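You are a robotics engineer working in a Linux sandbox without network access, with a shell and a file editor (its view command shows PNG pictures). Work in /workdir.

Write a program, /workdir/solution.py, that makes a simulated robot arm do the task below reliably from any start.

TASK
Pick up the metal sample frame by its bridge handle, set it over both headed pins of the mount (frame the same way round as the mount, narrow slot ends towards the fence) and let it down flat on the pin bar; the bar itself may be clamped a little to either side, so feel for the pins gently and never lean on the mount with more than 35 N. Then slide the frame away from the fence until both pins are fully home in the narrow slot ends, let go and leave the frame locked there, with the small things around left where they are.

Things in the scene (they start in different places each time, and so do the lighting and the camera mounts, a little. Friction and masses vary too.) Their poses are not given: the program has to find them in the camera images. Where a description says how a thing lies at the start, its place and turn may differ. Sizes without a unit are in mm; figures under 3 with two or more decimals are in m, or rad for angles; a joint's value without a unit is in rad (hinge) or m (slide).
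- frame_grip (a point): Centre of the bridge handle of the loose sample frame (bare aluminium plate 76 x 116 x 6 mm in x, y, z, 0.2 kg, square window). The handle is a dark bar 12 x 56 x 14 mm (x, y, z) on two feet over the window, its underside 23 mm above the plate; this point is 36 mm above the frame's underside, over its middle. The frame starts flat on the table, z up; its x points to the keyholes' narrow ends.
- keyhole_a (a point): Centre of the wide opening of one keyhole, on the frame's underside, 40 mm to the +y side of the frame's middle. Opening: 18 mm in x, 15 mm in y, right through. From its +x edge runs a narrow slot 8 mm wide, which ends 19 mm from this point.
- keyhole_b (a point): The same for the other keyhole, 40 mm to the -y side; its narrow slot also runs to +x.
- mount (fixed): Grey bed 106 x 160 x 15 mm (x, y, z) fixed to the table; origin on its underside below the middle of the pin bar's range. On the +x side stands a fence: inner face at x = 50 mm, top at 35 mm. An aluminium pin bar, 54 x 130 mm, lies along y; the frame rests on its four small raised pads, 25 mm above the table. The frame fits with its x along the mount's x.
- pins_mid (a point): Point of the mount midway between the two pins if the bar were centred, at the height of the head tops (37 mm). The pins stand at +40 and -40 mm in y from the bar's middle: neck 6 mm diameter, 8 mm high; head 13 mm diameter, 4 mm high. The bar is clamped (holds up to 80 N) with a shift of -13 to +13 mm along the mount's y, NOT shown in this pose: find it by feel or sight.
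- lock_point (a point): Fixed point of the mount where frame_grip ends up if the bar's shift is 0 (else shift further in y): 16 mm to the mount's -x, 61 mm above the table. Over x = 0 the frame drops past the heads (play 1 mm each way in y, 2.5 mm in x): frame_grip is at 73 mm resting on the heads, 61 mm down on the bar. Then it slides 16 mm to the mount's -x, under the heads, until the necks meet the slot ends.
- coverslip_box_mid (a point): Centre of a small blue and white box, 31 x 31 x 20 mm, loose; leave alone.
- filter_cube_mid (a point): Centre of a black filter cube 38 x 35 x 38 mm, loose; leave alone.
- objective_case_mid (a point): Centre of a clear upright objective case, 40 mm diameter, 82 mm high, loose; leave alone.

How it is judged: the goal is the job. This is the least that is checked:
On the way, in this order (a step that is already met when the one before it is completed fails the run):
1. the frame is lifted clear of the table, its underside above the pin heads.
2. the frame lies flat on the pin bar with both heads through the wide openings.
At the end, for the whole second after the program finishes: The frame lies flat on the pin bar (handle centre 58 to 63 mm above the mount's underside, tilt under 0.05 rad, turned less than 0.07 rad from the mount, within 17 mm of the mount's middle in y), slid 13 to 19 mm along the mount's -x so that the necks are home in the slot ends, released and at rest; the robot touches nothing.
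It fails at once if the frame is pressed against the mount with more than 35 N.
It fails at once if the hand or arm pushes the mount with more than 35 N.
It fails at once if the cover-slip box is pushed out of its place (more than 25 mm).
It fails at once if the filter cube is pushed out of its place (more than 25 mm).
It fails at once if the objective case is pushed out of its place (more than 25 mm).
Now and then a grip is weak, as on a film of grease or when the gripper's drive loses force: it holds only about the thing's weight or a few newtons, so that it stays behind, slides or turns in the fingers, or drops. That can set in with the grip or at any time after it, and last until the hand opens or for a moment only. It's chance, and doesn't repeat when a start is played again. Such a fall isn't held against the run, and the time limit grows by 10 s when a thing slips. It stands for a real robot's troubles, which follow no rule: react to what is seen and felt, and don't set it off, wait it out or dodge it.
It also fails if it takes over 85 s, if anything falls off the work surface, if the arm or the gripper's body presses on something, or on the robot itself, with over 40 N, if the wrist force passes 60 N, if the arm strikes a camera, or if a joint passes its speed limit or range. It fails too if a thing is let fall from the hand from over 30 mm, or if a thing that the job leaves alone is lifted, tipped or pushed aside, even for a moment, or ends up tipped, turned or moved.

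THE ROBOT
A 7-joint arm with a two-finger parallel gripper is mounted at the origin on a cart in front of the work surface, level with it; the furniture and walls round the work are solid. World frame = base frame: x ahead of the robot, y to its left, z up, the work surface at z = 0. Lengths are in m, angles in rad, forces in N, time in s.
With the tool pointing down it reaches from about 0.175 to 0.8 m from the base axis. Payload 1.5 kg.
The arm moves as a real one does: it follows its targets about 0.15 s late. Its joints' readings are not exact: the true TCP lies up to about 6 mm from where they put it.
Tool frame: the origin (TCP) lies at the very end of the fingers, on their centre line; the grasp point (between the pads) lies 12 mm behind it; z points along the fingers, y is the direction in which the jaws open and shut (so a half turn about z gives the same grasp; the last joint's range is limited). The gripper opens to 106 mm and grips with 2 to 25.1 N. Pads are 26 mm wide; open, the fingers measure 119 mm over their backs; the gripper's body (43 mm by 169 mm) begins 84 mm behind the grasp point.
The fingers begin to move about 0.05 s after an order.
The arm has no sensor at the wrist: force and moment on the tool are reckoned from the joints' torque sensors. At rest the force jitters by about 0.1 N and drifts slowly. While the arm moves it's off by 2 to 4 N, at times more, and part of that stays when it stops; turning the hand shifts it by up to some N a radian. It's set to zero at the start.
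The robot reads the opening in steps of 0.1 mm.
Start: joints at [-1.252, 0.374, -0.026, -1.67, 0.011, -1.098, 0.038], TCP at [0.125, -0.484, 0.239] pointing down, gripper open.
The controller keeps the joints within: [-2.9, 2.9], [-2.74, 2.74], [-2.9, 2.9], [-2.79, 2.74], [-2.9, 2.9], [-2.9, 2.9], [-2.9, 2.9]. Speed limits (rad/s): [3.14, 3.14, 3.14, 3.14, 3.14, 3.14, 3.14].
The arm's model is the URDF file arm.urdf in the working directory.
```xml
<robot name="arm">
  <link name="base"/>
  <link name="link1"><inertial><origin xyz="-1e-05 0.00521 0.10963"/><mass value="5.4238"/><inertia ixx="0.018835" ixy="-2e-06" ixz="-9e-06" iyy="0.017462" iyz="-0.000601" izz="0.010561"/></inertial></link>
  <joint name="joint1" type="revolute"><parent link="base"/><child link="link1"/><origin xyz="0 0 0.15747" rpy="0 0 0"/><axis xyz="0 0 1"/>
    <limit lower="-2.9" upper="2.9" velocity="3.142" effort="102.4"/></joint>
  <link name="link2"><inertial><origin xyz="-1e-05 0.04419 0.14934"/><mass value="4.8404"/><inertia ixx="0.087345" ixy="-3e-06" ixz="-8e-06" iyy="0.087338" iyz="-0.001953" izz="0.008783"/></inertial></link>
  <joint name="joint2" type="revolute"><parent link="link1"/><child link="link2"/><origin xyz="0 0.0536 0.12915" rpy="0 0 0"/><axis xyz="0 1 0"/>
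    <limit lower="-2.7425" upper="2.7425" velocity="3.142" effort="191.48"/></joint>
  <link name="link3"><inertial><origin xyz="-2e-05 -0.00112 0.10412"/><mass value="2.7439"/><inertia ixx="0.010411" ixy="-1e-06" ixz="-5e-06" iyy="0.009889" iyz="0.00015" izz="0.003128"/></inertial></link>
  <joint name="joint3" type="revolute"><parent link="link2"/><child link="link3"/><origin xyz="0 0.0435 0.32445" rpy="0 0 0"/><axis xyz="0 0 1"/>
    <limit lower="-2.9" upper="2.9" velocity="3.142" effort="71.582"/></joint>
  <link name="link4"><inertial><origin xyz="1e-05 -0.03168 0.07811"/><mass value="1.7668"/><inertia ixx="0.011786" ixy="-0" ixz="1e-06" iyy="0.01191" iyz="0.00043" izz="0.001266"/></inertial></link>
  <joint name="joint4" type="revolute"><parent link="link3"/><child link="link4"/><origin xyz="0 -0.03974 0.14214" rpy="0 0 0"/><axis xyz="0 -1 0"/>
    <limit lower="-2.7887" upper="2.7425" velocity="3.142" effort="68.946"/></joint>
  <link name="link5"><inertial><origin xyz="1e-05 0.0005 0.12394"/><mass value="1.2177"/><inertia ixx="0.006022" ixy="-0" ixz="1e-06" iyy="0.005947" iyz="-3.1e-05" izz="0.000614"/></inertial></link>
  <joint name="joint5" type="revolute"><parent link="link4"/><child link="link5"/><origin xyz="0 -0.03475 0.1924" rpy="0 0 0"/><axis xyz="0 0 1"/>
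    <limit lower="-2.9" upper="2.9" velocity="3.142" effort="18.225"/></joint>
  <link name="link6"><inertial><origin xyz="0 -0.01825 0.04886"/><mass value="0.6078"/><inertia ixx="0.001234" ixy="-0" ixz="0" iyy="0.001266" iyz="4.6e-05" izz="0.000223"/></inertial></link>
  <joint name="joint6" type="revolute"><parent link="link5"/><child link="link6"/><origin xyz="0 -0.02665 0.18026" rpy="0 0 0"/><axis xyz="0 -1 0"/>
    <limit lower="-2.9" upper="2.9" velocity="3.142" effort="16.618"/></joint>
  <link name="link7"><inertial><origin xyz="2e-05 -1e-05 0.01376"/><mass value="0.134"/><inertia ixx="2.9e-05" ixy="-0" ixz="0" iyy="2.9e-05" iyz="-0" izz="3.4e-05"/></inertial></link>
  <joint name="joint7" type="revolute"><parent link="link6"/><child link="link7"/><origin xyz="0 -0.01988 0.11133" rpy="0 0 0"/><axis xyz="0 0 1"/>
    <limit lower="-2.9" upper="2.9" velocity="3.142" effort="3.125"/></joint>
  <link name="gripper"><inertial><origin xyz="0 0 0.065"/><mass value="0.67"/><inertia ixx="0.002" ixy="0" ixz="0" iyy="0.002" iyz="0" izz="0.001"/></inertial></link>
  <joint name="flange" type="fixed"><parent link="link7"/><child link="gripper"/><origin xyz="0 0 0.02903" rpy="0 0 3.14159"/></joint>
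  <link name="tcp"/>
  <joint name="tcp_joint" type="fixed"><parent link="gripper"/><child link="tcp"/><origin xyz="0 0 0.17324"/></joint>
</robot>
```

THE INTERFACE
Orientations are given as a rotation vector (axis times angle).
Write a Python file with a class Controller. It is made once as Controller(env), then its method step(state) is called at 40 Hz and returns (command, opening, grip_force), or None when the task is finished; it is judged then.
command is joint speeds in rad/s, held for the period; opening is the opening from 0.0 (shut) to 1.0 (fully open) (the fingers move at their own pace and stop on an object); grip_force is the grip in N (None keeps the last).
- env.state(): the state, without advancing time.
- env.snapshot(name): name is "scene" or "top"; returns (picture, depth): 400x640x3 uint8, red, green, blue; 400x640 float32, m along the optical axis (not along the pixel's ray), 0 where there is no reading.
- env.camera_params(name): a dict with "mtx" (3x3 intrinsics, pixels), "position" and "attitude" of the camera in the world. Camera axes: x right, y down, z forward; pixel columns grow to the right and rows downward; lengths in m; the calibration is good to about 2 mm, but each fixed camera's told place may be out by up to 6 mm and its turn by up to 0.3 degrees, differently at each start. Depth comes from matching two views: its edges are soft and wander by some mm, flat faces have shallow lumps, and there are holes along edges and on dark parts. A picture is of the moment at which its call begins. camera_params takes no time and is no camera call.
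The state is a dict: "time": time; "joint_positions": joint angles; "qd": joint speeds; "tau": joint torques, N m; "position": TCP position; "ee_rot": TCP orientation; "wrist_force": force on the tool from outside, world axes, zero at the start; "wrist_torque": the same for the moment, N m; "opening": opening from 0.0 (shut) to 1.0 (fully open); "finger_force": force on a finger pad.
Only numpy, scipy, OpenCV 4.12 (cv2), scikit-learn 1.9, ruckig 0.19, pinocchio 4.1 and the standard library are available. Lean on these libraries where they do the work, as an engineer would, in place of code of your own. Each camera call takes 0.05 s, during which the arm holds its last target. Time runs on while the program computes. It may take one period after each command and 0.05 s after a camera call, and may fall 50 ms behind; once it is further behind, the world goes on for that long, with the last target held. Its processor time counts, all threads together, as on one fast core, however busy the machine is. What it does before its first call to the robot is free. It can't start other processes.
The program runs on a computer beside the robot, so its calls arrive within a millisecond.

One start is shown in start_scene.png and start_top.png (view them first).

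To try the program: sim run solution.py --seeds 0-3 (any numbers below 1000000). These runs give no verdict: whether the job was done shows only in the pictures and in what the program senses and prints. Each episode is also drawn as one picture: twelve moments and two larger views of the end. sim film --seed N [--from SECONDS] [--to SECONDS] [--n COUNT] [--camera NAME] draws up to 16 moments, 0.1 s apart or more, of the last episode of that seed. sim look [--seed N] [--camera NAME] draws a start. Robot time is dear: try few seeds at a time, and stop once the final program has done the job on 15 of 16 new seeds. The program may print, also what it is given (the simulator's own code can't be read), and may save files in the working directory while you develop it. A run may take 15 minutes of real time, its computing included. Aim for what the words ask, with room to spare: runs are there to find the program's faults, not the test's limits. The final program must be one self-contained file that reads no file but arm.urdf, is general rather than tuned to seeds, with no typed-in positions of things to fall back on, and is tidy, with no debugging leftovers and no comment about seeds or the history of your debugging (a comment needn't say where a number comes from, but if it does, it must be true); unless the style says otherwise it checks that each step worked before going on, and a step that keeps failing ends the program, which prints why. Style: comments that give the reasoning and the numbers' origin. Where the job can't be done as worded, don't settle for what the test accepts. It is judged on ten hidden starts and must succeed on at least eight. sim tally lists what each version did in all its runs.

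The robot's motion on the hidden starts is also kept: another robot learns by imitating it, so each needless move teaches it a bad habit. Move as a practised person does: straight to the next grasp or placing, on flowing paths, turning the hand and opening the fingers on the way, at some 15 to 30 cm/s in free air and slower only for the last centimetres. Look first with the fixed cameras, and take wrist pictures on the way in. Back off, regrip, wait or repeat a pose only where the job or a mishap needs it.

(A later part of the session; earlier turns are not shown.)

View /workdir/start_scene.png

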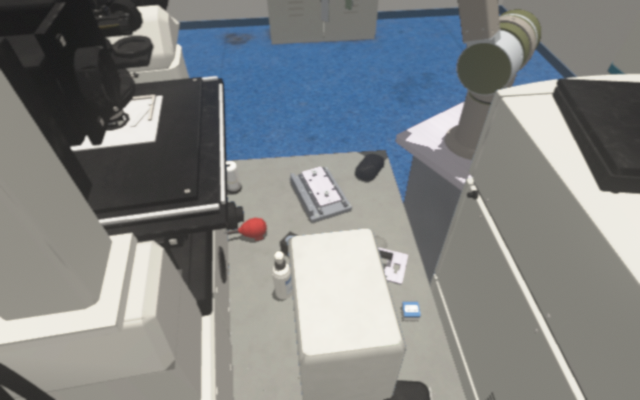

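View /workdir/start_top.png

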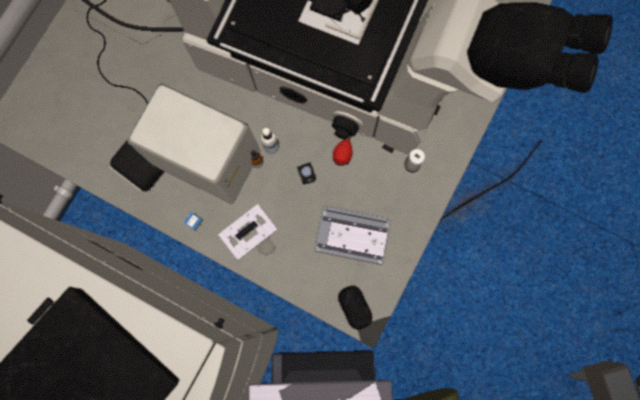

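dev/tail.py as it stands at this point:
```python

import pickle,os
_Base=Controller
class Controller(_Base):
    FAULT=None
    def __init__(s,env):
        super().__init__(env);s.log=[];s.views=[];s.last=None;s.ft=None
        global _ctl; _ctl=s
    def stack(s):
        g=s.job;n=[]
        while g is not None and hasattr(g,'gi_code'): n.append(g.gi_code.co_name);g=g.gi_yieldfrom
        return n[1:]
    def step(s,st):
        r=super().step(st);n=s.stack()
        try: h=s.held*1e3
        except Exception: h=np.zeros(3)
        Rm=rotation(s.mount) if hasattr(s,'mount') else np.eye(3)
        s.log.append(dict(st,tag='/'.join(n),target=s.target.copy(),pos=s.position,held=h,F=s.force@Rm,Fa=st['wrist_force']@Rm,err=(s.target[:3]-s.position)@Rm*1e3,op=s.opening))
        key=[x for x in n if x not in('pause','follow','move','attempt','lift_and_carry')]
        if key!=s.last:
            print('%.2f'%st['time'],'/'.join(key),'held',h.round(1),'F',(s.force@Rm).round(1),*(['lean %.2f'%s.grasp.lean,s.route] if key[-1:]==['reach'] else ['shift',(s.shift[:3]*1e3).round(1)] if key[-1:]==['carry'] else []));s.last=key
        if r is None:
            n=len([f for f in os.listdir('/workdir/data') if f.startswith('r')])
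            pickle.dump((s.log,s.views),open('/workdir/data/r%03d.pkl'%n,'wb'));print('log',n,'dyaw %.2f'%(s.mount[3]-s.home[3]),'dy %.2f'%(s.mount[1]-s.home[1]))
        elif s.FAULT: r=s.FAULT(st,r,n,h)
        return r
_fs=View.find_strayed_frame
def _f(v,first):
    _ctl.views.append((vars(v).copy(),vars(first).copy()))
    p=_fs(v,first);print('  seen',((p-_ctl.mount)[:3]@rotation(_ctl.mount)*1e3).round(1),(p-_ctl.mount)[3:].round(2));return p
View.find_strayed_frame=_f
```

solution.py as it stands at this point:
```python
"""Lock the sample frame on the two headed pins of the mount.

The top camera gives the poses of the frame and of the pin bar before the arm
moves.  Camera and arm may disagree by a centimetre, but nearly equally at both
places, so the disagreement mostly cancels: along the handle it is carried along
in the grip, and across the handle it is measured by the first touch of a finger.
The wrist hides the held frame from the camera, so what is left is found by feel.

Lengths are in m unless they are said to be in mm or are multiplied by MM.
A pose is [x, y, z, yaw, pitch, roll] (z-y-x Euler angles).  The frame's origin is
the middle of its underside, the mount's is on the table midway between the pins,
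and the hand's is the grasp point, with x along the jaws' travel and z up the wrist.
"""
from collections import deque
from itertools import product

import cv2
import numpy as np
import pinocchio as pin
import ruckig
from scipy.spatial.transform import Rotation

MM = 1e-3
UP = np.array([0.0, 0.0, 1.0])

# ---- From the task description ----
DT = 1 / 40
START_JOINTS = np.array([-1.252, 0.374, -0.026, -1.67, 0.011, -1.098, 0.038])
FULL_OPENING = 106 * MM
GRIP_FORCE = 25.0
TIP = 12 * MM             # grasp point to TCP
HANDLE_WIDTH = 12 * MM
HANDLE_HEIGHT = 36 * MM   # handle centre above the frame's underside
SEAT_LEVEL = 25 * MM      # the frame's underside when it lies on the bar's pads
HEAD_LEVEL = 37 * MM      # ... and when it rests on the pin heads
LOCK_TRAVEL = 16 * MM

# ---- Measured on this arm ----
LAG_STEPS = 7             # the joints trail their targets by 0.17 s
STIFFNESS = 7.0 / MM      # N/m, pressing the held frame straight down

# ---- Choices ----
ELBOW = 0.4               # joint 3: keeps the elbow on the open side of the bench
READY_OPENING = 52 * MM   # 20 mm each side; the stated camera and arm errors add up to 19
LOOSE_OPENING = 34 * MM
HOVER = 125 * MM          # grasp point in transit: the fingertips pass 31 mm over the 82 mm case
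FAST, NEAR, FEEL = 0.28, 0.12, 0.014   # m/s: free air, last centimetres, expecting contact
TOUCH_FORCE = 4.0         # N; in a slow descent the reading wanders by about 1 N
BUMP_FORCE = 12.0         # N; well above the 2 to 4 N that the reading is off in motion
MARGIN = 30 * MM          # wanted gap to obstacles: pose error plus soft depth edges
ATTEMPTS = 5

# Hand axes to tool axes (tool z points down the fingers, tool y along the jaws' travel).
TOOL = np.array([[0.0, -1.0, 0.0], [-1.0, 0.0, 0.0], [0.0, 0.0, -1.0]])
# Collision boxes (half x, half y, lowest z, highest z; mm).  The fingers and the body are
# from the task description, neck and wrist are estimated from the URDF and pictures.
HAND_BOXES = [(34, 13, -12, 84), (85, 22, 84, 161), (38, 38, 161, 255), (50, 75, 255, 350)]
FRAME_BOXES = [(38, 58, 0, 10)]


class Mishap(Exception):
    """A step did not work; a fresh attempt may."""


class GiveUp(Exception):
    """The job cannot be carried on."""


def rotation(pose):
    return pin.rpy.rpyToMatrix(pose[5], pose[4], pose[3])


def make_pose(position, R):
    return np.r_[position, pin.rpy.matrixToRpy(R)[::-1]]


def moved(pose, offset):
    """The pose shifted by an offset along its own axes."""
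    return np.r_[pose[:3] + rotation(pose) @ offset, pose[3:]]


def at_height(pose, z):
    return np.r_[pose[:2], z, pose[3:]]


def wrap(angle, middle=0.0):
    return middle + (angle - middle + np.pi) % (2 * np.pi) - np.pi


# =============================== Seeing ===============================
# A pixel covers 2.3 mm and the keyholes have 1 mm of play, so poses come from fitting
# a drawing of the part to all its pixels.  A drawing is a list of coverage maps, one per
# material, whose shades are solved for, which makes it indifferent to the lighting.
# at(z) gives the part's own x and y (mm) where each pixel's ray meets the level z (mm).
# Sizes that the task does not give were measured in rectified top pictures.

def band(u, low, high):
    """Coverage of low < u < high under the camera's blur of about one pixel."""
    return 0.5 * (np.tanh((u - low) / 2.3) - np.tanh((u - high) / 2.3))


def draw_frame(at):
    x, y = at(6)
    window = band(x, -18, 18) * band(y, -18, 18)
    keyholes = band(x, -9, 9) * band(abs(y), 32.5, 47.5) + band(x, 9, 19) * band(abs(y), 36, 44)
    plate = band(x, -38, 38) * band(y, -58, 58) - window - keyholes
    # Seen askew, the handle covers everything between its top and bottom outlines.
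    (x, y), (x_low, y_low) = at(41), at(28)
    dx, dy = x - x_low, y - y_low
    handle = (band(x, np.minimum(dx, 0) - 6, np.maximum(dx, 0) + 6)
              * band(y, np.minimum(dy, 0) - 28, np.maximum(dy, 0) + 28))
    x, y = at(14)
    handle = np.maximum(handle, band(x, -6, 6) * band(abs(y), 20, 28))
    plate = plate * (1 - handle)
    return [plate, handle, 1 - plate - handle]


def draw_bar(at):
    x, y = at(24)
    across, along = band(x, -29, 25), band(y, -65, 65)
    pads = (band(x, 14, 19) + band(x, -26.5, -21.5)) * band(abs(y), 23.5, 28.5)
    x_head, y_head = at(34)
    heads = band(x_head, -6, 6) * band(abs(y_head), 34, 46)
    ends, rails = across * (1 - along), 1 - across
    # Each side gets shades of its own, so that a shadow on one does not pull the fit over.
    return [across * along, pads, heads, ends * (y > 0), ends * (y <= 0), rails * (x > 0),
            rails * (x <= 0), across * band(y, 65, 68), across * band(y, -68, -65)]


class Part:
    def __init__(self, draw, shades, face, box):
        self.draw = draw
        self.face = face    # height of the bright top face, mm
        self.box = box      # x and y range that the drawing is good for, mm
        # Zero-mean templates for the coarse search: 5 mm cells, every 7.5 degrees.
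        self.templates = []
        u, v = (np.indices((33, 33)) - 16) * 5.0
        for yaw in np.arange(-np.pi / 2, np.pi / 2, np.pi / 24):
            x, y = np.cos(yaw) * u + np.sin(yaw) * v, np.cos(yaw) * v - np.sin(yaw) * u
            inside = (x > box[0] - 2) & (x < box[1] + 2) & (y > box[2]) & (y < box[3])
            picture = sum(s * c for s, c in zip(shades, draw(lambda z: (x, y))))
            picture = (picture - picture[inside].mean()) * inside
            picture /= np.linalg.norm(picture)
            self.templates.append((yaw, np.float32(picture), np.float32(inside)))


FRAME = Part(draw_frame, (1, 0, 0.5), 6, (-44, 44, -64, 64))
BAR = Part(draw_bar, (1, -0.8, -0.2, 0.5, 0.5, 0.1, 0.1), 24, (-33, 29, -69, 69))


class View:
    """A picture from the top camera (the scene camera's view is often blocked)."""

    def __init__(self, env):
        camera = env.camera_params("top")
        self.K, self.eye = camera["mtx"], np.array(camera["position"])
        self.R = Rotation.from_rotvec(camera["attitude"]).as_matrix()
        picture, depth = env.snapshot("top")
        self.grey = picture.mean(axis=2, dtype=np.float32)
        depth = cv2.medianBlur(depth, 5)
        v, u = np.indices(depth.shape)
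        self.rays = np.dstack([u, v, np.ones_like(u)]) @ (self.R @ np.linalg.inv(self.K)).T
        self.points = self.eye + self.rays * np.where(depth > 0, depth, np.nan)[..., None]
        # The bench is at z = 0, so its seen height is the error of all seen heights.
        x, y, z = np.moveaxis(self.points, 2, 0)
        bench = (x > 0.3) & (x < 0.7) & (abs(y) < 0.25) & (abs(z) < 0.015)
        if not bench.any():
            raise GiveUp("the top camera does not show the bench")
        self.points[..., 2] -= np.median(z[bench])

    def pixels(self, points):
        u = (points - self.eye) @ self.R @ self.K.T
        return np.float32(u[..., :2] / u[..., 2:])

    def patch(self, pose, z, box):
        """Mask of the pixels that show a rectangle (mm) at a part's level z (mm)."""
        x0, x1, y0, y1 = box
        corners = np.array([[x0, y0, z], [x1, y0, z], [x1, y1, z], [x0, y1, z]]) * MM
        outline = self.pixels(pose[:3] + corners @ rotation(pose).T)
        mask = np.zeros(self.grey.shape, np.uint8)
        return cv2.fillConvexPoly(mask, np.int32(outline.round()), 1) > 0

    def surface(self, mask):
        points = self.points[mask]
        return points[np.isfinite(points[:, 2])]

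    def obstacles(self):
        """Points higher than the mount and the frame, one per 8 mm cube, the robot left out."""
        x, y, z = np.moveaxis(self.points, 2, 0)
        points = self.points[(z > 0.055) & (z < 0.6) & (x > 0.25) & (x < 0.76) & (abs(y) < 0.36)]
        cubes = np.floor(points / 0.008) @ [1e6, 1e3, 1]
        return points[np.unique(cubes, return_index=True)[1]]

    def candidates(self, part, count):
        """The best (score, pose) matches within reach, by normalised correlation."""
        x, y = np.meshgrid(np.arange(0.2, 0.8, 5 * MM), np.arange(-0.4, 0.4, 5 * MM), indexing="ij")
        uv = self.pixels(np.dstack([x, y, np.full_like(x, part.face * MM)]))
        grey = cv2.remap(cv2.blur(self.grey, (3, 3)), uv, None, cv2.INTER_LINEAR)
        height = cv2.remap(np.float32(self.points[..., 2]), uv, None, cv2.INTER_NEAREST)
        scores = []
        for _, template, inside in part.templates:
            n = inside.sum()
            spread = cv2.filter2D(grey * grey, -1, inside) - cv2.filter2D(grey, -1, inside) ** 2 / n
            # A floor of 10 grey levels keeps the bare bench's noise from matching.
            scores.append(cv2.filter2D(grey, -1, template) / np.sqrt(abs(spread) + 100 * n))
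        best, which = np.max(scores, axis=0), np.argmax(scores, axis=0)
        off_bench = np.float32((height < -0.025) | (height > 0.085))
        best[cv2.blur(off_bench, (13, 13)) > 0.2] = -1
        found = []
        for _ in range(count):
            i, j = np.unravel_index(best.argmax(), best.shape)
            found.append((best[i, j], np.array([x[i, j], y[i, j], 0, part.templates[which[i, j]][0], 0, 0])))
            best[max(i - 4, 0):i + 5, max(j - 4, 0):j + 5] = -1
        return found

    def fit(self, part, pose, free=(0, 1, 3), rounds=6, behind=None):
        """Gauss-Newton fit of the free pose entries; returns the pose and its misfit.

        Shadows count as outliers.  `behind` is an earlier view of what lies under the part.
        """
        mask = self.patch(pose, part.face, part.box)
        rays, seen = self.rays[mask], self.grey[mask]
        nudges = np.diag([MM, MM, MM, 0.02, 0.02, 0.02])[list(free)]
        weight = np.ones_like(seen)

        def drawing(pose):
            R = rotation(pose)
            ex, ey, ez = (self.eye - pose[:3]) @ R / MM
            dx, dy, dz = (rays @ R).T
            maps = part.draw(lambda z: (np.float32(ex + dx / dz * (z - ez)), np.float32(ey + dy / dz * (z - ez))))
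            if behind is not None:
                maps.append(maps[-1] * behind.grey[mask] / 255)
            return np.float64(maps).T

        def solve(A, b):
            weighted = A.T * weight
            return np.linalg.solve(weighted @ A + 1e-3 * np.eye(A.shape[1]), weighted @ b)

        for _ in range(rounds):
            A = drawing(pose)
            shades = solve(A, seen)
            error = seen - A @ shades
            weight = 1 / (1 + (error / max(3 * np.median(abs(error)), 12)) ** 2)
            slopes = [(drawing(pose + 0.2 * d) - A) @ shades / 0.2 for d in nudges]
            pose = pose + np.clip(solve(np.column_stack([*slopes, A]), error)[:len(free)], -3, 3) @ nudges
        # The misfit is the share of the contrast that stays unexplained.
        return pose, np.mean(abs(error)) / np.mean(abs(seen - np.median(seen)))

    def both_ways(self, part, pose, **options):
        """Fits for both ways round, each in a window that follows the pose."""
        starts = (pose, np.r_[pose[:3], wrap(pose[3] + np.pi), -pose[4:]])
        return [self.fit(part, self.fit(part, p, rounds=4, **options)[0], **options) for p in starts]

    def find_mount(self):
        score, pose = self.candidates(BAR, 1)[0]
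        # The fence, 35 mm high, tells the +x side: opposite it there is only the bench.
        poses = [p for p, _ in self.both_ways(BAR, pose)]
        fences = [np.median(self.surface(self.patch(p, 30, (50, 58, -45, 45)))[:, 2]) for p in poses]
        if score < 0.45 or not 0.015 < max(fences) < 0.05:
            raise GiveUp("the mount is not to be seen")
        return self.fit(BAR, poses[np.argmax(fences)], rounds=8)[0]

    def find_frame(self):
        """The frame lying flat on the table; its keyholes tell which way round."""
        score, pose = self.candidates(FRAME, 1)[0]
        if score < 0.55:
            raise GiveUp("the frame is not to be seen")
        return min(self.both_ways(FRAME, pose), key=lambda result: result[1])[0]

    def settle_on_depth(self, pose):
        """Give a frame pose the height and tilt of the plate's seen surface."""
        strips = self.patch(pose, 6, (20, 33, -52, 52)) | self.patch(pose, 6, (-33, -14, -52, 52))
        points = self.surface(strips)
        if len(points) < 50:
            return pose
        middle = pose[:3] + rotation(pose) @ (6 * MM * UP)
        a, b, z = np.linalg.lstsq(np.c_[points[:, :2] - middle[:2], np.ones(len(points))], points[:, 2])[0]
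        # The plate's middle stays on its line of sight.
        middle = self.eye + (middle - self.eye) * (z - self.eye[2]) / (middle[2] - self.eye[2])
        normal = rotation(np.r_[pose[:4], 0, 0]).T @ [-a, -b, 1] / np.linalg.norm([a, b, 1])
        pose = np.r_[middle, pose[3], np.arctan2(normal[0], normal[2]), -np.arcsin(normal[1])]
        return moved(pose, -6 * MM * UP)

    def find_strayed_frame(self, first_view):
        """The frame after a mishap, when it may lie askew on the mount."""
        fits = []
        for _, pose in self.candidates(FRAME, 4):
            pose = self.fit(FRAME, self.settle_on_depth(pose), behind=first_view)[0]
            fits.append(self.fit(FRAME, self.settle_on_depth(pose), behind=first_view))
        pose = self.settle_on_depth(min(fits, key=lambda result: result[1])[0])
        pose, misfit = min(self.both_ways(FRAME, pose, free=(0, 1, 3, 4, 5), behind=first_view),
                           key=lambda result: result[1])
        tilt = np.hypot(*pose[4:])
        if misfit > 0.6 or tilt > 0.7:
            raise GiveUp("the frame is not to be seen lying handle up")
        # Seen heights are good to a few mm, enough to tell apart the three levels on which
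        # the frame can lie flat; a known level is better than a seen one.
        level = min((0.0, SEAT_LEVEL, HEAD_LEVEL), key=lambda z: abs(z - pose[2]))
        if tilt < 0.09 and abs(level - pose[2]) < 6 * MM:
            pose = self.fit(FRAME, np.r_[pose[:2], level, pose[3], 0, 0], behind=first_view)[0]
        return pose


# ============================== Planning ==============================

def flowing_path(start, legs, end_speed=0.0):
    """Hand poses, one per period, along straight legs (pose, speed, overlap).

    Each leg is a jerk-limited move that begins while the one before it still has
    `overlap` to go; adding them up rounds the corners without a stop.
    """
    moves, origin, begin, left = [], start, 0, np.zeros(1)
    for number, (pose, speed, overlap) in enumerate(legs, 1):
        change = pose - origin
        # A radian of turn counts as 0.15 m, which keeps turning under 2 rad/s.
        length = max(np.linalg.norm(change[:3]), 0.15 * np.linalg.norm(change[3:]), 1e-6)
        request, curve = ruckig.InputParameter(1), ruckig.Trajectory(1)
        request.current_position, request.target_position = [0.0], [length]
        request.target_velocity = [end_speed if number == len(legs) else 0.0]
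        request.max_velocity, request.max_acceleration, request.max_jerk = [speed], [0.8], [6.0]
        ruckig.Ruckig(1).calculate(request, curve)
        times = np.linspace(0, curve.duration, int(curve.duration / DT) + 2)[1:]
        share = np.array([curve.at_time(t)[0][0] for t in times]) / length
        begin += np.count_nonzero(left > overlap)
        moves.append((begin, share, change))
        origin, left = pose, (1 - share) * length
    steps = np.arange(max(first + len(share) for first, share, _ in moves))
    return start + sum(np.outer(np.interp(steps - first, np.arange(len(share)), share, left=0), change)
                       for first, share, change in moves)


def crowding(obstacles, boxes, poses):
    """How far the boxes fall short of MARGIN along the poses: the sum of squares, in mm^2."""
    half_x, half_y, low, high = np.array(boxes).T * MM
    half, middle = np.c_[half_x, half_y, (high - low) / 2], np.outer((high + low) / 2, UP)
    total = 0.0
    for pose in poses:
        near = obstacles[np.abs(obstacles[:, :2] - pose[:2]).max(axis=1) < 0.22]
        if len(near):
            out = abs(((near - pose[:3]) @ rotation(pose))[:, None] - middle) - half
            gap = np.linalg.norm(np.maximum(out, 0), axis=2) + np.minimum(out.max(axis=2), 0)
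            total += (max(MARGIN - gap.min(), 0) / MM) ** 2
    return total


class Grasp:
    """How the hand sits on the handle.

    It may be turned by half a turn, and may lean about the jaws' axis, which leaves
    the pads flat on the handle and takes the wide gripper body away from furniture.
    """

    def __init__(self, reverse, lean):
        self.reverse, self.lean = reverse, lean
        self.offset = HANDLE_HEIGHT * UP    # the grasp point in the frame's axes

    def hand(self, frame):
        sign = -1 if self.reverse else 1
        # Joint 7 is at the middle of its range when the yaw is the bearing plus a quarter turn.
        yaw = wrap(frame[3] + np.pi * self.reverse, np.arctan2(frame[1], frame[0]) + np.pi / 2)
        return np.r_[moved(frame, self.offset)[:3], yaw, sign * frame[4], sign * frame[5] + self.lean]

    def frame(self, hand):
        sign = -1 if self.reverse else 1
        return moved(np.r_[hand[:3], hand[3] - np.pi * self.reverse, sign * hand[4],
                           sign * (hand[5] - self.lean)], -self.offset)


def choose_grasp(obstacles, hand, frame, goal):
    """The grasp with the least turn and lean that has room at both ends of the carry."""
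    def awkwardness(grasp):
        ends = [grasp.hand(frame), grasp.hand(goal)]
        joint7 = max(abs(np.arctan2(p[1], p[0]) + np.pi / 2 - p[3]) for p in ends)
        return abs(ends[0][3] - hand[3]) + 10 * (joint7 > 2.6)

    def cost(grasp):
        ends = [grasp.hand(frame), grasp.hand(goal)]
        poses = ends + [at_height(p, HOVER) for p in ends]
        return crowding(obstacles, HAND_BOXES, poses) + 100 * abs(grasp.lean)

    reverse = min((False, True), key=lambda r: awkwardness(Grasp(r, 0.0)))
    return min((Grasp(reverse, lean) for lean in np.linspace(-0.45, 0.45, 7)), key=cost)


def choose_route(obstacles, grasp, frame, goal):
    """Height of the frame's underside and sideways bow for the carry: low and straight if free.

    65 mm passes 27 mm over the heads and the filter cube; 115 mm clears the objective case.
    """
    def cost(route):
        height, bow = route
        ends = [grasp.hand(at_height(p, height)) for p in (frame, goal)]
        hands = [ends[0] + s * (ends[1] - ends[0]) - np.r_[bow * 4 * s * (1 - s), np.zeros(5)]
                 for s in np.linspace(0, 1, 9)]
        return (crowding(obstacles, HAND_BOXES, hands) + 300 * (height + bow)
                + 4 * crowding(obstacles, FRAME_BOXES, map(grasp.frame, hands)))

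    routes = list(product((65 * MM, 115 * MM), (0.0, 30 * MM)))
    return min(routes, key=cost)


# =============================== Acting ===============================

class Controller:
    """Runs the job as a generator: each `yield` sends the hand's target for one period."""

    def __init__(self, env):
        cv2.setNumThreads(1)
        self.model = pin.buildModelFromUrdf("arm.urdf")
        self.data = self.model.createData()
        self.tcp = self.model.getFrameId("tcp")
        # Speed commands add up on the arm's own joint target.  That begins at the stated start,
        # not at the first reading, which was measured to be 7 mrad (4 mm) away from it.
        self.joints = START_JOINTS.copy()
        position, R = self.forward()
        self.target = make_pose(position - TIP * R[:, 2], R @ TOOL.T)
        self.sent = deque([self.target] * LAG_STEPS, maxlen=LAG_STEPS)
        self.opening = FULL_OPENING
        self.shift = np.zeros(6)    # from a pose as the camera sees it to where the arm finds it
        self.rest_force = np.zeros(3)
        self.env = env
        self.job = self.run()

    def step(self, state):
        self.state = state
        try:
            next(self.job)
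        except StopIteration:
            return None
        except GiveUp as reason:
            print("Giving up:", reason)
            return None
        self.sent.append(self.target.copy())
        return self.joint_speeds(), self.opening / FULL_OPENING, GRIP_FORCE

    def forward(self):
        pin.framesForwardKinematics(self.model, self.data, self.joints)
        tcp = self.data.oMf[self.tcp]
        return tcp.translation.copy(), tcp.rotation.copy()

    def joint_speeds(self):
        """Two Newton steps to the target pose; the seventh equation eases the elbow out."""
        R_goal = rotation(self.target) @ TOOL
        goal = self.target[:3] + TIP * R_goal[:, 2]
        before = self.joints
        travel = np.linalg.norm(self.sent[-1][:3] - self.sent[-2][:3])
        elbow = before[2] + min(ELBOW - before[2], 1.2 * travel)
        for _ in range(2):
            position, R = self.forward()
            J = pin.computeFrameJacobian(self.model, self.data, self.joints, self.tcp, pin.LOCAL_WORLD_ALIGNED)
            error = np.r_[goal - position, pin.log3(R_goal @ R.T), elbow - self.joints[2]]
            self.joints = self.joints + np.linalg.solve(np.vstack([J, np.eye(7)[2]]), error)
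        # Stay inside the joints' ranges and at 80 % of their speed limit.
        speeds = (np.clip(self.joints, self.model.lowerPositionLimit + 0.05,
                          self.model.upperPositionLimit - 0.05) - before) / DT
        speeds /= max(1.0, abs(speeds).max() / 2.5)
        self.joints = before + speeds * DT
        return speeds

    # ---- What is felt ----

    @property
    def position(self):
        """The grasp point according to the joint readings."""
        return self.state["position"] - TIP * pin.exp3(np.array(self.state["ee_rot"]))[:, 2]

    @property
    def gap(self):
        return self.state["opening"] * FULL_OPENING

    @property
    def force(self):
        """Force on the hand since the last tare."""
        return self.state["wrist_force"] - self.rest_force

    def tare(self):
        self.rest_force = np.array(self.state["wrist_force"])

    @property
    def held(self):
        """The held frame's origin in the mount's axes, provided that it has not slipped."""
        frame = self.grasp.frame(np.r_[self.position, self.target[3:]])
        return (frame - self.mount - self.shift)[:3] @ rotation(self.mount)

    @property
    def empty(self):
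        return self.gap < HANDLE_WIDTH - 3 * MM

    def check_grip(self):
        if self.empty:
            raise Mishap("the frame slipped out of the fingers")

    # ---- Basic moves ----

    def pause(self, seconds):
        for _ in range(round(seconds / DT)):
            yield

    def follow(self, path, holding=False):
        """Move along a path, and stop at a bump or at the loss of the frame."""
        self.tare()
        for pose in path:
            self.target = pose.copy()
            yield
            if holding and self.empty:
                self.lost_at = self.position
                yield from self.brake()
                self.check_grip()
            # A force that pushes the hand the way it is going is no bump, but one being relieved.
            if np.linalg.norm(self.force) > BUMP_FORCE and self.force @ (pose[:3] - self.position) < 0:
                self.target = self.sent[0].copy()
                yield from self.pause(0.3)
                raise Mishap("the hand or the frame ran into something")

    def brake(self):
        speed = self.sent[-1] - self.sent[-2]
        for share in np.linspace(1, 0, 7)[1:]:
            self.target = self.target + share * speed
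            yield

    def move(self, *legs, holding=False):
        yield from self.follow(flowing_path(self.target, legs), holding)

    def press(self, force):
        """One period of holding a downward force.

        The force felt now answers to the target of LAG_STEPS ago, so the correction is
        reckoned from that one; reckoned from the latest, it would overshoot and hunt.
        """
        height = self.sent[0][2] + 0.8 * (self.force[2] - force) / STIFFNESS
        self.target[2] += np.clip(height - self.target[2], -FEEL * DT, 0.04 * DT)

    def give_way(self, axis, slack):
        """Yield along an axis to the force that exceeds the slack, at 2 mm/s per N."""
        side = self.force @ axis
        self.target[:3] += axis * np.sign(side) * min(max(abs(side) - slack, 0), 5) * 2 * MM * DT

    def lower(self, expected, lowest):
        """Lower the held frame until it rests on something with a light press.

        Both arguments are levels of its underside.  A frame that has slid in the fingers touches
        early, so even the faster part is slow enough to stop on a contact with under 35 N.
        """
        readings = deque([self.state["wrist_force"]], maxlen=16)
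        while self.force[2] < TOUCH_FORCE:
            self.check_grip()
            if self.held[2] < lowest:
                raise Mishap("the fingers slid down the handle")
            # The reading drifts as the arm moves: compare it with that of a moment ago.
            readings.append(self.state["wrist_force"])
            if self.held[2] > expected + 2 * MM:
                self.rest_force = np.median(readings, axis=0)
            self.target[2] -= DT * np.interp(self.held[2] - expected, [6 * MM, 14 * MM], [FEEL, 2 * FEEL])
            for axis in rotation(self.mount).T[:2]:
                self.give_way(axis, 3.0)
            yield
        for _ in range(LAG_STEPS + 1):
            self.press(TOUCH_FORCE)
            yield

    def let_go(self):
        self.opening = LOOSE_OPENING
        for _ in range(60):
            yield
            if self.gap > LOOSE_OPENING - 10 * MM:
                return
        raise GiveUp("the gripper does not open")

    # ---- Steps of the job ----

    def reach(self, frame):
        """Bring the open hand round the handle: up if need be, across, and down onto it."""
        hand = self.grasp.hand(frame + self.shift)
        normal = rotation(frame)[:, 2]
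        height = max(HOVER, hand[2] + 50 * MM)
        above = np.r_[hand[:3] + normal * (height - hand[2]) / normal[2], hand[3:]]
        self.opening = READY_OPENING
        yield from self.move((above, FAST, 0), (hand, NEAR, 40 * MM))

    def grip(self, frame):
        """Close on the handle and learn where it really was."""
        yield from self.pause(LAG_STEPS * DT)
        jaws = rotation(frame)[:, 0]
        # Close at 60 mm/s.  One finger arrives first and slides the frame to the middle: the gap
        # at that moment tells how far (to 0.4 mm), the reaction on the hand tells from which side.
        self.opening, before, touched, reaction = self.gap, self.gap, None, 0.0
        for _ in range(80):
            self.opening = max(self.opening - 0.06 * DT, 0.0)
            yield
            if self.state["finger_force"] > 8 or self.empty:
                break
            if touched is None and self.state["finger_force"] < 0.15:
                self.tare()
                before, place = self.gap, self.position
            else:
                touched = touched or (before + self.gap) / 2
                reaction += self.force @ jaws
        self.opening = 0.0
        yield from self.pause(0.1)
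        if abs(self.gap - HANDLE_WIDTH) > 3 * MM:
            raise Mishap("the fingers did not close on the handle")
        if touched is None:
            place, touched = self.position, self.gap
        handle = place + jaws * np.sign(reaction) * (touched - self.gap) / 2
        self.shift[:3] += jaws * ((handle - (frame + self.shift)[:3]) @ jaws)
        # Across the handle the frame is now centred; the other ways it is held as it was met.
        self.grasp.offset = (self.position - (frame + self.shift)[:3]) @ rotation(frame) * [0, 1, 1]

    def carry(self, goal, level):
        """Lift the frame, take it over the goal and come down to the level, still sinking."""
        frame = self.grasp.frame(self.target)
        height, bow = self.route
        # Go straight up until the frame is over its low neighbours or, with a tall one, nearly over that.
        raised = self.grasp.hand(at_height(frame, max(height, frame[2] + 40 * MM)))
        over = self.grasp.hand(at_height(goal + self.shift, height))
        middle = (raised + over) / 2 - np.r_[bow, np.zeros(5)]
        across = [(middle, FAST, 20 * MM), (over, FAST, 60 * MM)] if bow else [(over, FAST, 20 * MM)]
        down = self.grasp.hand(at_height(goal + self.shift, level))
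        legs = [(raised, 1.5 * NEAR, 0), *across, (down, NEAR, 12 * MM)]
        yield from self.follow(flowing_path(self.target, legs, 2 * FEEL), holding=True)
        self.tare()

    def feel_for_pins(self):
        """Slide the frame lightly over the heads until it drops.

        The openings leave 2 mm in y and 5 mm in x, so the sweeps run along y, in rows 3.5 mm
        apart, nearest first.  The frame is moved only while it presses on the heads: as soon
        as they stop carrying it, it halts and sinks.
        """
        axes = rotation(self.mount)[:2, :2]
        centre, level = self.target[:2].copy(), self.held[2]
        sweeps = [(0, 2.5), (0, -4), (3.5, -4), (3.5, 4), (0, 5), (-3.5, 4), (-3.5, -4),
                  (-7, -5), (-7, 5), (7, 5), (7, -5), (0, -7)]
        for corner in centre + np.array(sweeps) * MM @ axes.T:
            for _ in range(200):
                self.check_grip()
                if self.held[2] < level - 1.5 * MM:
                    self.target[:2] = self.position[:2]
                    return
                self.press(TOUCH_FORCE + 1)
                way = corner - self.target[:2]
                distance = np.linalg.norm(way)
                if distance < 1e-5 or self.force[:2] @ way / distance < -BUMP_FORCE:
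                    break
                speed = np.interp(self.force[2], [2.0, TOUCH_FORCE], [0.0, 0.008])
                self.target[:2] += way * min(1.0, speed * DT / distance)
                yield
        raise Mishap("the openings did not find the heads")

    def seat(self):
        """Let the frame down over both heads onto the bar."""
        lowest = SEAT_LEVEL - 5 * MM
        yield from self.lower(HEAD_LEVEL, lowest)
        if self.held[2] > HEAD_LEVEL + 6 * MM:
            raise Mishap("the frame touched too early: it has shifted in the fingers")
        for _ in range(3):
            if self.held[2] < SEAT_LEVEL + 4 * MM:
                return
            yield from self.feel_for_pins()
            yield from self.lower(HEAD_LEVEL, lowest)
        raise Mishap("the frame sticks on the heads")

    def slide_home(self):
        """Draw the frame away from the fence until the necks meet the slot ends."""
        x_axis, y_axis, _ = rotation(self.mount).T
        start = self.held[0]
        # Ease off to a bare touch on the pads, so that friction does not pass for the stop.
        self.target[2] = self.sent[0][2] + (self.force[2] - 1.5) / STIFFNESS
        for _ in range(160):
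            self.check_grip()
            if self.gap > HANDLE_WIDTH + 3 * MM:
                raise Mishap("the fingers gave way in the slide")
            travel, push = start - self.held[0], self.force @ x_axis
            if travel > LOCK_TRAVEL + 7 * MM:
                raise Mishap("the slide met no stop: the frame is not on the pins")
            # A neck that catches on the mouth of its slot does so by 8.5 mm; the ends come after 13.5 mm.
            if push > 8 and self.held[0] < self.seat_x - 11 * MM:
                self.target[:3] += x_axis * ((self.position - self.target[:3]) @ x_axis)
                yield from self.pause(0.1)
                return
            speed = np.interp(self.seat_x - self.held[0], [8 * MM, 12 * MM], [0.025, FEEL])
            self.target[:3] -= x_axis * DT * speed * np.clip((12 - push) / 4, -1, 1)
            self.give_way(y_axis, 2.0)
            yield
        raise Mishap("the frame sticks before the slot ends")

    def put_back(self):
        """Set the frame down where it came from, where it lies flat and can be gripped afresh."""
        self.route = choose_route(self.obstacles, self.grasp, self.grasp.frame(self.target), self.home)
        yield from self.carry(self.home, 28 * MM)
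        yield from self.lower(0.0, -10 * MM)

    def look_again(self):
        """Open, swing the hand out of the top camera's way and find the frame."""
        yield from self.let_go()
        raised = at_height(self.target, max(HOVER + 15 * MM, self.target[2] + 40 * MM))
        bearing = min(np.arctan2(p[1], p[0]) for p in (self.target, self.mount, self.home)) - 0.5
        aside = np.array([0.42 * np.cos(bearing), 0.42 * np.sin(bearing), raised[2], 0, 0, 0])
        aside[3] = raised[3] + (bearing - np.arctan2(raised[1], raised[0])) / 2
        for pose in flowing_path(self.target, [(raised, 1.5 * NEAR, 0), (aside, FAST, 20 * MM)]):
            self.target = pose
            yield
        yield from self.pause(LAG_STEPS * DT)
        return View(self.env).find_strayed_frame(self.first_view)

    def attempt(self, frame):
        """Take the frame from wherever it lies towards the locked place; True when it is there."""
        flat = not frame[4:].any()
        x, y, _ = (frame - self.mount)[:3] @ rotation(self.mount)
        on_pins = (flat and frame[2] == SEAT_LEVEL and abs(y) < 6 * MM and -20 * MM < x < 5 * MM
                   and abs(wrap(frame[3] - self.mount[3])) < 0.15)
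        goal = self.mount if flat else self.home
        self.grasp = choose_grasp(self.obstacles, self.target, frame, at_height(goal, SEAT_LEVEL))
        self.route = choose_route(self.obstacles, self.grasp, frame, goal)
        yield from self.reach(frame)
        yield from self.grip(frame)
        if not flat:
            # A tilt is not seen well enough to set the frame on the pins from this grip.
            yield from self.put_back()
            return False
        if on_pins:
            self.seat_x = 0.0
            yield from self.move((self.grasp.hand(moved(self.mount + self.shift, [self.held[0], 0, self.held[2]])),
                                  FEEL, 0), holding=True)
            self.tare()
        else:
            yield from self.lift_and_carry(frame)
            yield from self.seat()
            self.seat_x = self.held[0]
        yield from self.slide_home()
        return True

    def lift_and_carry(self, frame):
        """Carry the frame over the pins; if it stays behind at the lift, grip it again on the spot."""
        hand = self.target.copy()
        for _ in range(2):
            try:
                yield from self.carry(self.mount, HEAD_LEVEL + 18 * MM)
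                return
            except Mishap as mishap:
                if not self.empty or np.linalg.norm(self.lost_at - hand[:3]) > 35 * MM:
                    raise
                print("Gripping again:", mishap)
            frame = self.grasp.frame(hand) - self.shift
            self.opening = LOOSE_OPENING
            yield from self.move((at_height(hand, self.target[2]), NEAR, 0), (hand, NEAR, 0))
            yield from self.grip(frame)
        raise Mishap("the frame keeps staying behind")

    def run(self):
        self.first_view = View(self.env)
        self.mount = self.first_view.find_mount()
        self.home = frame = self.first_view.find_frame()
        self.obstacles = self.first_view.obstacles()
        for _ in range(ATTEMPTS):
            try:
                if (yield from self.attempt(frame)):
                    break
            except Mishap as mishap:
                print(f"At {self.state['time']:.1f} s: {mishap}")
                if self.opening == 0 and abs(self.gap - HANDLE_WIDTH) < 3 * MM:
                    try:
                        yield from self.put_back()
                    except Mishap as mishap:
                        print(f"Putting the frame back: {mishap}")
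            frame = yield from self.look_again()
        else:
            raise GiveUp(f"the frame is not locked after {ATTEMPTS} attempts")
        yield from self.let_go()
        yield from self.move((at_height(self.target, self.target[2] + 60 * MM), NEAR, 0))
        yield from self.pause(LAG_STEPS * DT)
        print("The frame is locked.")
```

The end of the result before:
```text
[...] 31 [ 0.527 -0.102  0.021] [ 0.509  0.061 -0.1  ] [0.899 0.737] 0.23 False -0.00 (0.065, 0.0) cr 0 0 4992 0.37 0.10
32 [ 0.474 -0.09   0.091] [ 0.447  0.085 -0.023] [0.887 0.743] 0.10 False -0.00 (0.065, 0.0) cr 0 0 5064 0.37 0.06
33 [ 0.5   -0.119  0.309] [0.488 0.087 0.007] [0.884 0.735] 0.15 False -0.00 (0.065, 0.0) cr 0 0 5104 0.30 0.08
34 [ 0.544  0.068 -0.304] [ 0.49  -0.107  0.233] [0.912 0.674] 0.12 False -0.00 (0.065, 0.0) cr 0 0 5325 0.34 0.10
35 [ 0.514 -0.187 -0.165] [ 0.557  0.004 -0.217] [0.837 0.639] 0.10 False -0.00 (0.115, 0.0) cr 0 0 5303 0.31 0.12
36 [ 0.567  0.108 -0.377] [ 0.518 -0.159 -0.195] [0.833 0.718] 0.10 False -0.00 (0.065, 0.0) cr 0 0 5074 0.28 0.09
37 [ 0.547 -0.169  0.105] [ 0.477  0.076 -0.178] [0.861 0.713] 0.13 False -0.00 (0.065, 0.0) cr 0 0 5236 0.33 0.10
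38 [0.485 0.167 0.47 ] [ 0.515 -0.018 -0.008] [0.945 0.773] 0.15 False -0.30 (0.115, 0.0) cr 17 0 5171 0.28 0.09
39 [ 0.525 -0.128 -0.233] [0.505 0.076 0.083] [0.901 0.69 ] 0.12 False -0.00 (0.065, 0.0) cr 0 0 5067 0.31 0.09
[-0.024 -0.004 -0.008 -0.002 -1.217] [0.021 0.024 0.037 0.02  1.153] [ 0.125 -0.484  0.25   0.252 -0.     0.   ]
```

```bash
cd /workdir; python - <<'E'
s=open('/workdir/solution.py').read()
s=s.replace("np.linspace(-0.45, 0.45, 7)","np.arange(-6, 7) / 10")
s=s.replace('''        height = max(HOVER, hand[2] + 50 * MM)
        above = np.r_[hand[:3] + normal * (height - hand[2]) / normal[2], hand[3:]]
''','''        rise = max(HOVER - hand[2], 50 * MM)
        # Come in 50 mm higher if the gripper's body would otherwise sweep past furniture.
        above = min((np.r_[hand[:3] + normal * r / normal[2], hand[3:]] for r in (rise, rise + 50 * MM)),
                    key=lambda p: 300 * p[2] + crowding(self.obstacles, HAND_BOXES,
                                                        np.linspace(self.target, p, 30)[20:] - self.shift))
''').replace("up if need be, across, and down onto it","across, and down onto it")
open('/workdir/solution.py','w').write(s)
E
cat > dev/go.sh <<'E'
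cd /workdir; cat solution.py dev/tail.py $2 > dev/d.py; sim run dev/d.py --seeds $1
E
cat > dev/show.py <<'E'
import pickle,sys,numpy as np
np.set_printoptions(precision=1,suppress=True,linewidth=200,floatmode='fixed')
L,_=pickle.load(open('/workdir/data/r%03d.pkl'%int(sys.argv[1]),'rb'))
for l in [l for l in L if float(sys.argv[2])<=l['time']<=float(sys.argv[3])][::int(sys.argv[4])]:
    print('%.2f'%l['time'],l['tag'].split('/')[-1],'held',l['held'],'err',l['err'],'F',l['F'],'Fa',l['Fa'],'%.1f %.1f'%(l['opening']*106,l['finger_force']))
E
time bash dev/go.sh 0-3
```

```text
seed 0: ran (38.18 s, 0.9 s of it while the program computed)
  peaks (forces smoothed over 0.04 s; joint_speed as a share of its limit): {'wrist_N': 29.68, 'joint_speed': 0.39}
  printed:
    0.00 reach held [-418.8 -281.3  210.9] F [0. 0. 0.] lean 0.00 (0.065, 0.0)
    4.11 grip held [137.3 159.6   3.8] F [ 1.9 -0.5 -0.5]
    5.16 carry held [142.7 156.5   0. ] F [0. 0. 0.] shift [-6.7  2.5  0. ]
    6.91 seat/lower held [ 2.5 -0.2 62.9] F [0. 0. 0.]
    8.61 seat/feel_for_pins held [ 0.4  0.1 29.8] F [-1.5  2.7 10. ]
    At 21.9 s: the openings did not find the heads
    21.93 put_back/carry held [ 4.5 -2.3 29.2] F [0. 0. 0.] shift [-6.7  2.5  0. ]
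    Putting the frame back: the hand or the frame ran into something
    22.48 look_again/let_go held [ 2.9 -2.5 30.8] F [-0.6 -0.5 -3.5]
    22.63 look_again held [  2.7 -10.9  32.3] F [ -1.4 -11.8  -2.3]
      seen [ 4.  -4.5 25. ] [-3.15  0.    0.  ]
    24.61 reach held [-195.1 -133.3  104.5] F [0. 0. 0.] lean 0.00 (0.065, 0.0)
    26.62 grip held [ 3.4 -4.9 28.8] F [-2.1 -0.8 -1.9]
    27.67 carry held [ 3.3 -4.5 25. ] F [0. 0. 0.] shift [-6.   2.6  0. ]
    At 28.3 s: the hand or the frame ran into something
    28.27 put_back/carry held [ 1.6 -1.1 28.5] F [0. 0. 0.] shift [-6.   2.6  0. ]
    Putting the frame back: the hand or the frame ran into something
    28.84 look_again/let_go held [ 1.3 -3.3 32.4] F [-0.6  0.5  3.9]
    28.99 look_again held [ 6.5 -7.  33.3] F [ 3.  -6.1  1.5]
      seen [ 1.7 -1.9 25. ] [0. 0. 0.]
    30.97 reach held [-192.9 -131.2  104.5] F [0. 0. 0.] lean 0.00 (0.065, 0.0)
    33.00 grip held [ 1.1 -2.3 28.8] F [-2.3  0.9  0.2]
    34.05  held [ 2.2 -1.9 25. ] F [0. 0. 0.]
    34.30 slide_home held [ 2.2 -1.9 25. ] F [0. 0. 0.]
    35.62 let_go held [-17.8   0.1  25.2] F [ 8.4  0.9 -3. ]
    35.77  held [-23.9  -0.1  24. ] F [0. 0. 0.]
    The frame is locked.
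    log 3 dyaw 0.57 dy -0.19
seed 1: ran (12.03 s, 0.23 s of it while the program computed)
  peaks (forces smoothed over 0.04 s; joint_speed as a share of its limit): {'wrist_N': 12.95, 'joint_speed': 0.34}
  printed:
    0.00 reach held [-241.7 -653.1  210.9] F [0. 0. 0.] lean 0.00 (0.065, 0.0)
    3.36 grip held [  42.7 -206.7    3.9] F [-2.4  0.2 -0.2]
    4.41 carry held [  42.1 -206.6    0. ] F [0. 0. 0.] shift [ 2.1 -0.6  0. ]
    6.16 seat/lower held [-0.2 -1.2 60.5] F [0. 0. 0.]
    8.23 slide_home held [ 0.4  0.3 24.8] F [-1.4 -0.6  9.7]
    9.61 let_go held [-18.   -0.8  26.3] F [ 7.5 -3.5 -5.5]
    9.76  held [-20.    0.6  26.4] F [0. 0. 0.]
    The frame is locked.
    log 1 dyaw 0.05 dy 0.21
seed 2: ran (22.52 s, 0.27 s of it while the program computed)
  peaks (forces smoothed over 0.04 s; joint_speed as a share of its limit): {'wrist_N': 9.41, 'joint_speed': 0.26}
  printed:
    0.00 reach held [-457.6 -304.4  210.9] F [0. 0. 0.] lean 0.00 (0.065, 0.0)
    3.94 grip held [-31.  236.6   3.9] F [ 0.4 -0.   1. ]
    4.99 carry held [-21.6 239.1   0. ] F [0. 0. 0.] shift [-9.4 -3.4  0. ]
    6.84 seat/lower held [-1.2  1.1 60.1] F [0. 0. 0.]
    8.12 seat/feel_for_pins held [ 0.3 -0.3 36.3] F [-1.8  1.   8. ]
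    17.59 seat/lower held [ 1.8  4.4 34.6] F [ 1.2 -1.2 -1.3]
    18.64 slide_home held [ 2.1  4.2 24.6] F [-0.4  1.   7. ]
    20.09 let_go held [-16.8   4.2  26.2] F [ 7.  -1.2 -5.2]
    20.24  held [-20.2   4.   25.5] F [0. 0. 0.]
    The frame is locked.
    log 2 dyaw -0.26 dy -0.23
seed 3: ran (12.22 s, 0.29 s of it while the program computed)
  peaks (forces smoothed over 0.04 s; joint_speed as a share of its limit): {'wrist_N': 13.63, 'joint_speed': 0.29}
  printed:
    0.00 reach held [-216.8 -639.6  210.9] F [0. 0. 0.] lean 0.00 (0.065, 0.0)
    3.57 grip held [ 128.9 -179.5    3.8] F [-0.1 -1.  -1.4]
    4.62 carry held [ 133.2 -178.7    0. ] F [0. 0. 0.] shift [-4.8  0.   0. ]
    6.42 seat/lower held [ 1.9 -0.3 62.1] F [0. 0. 0.]
    8.47 slide_home held [ 0.6  0.2 25.3] F [-1.8 -0.1 10.8]
    9.79 let_go held [-17.6  -0.7  26.7] F [ 8.2 -3.3 -8.1]
    9.94  held [-19.5   1.5  26.7] F [0. 0. 0.]
    The frame is locked.
    log 0 dyaw -0.18 dy 0.20
seed 0 drawn, picture: /workdir/pics/film_45_0.png
seed 1 drawn, picture: /workdir/pics/film_45_1.png
seed 2 drawn, picture: /workdir/pics/film_45_2.png
seed 3 drawn, picture: /workdir/pics/film_45_3.png
4 run

real	1m8.207s
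user	0m0.052s
sys	0m0.004s
```

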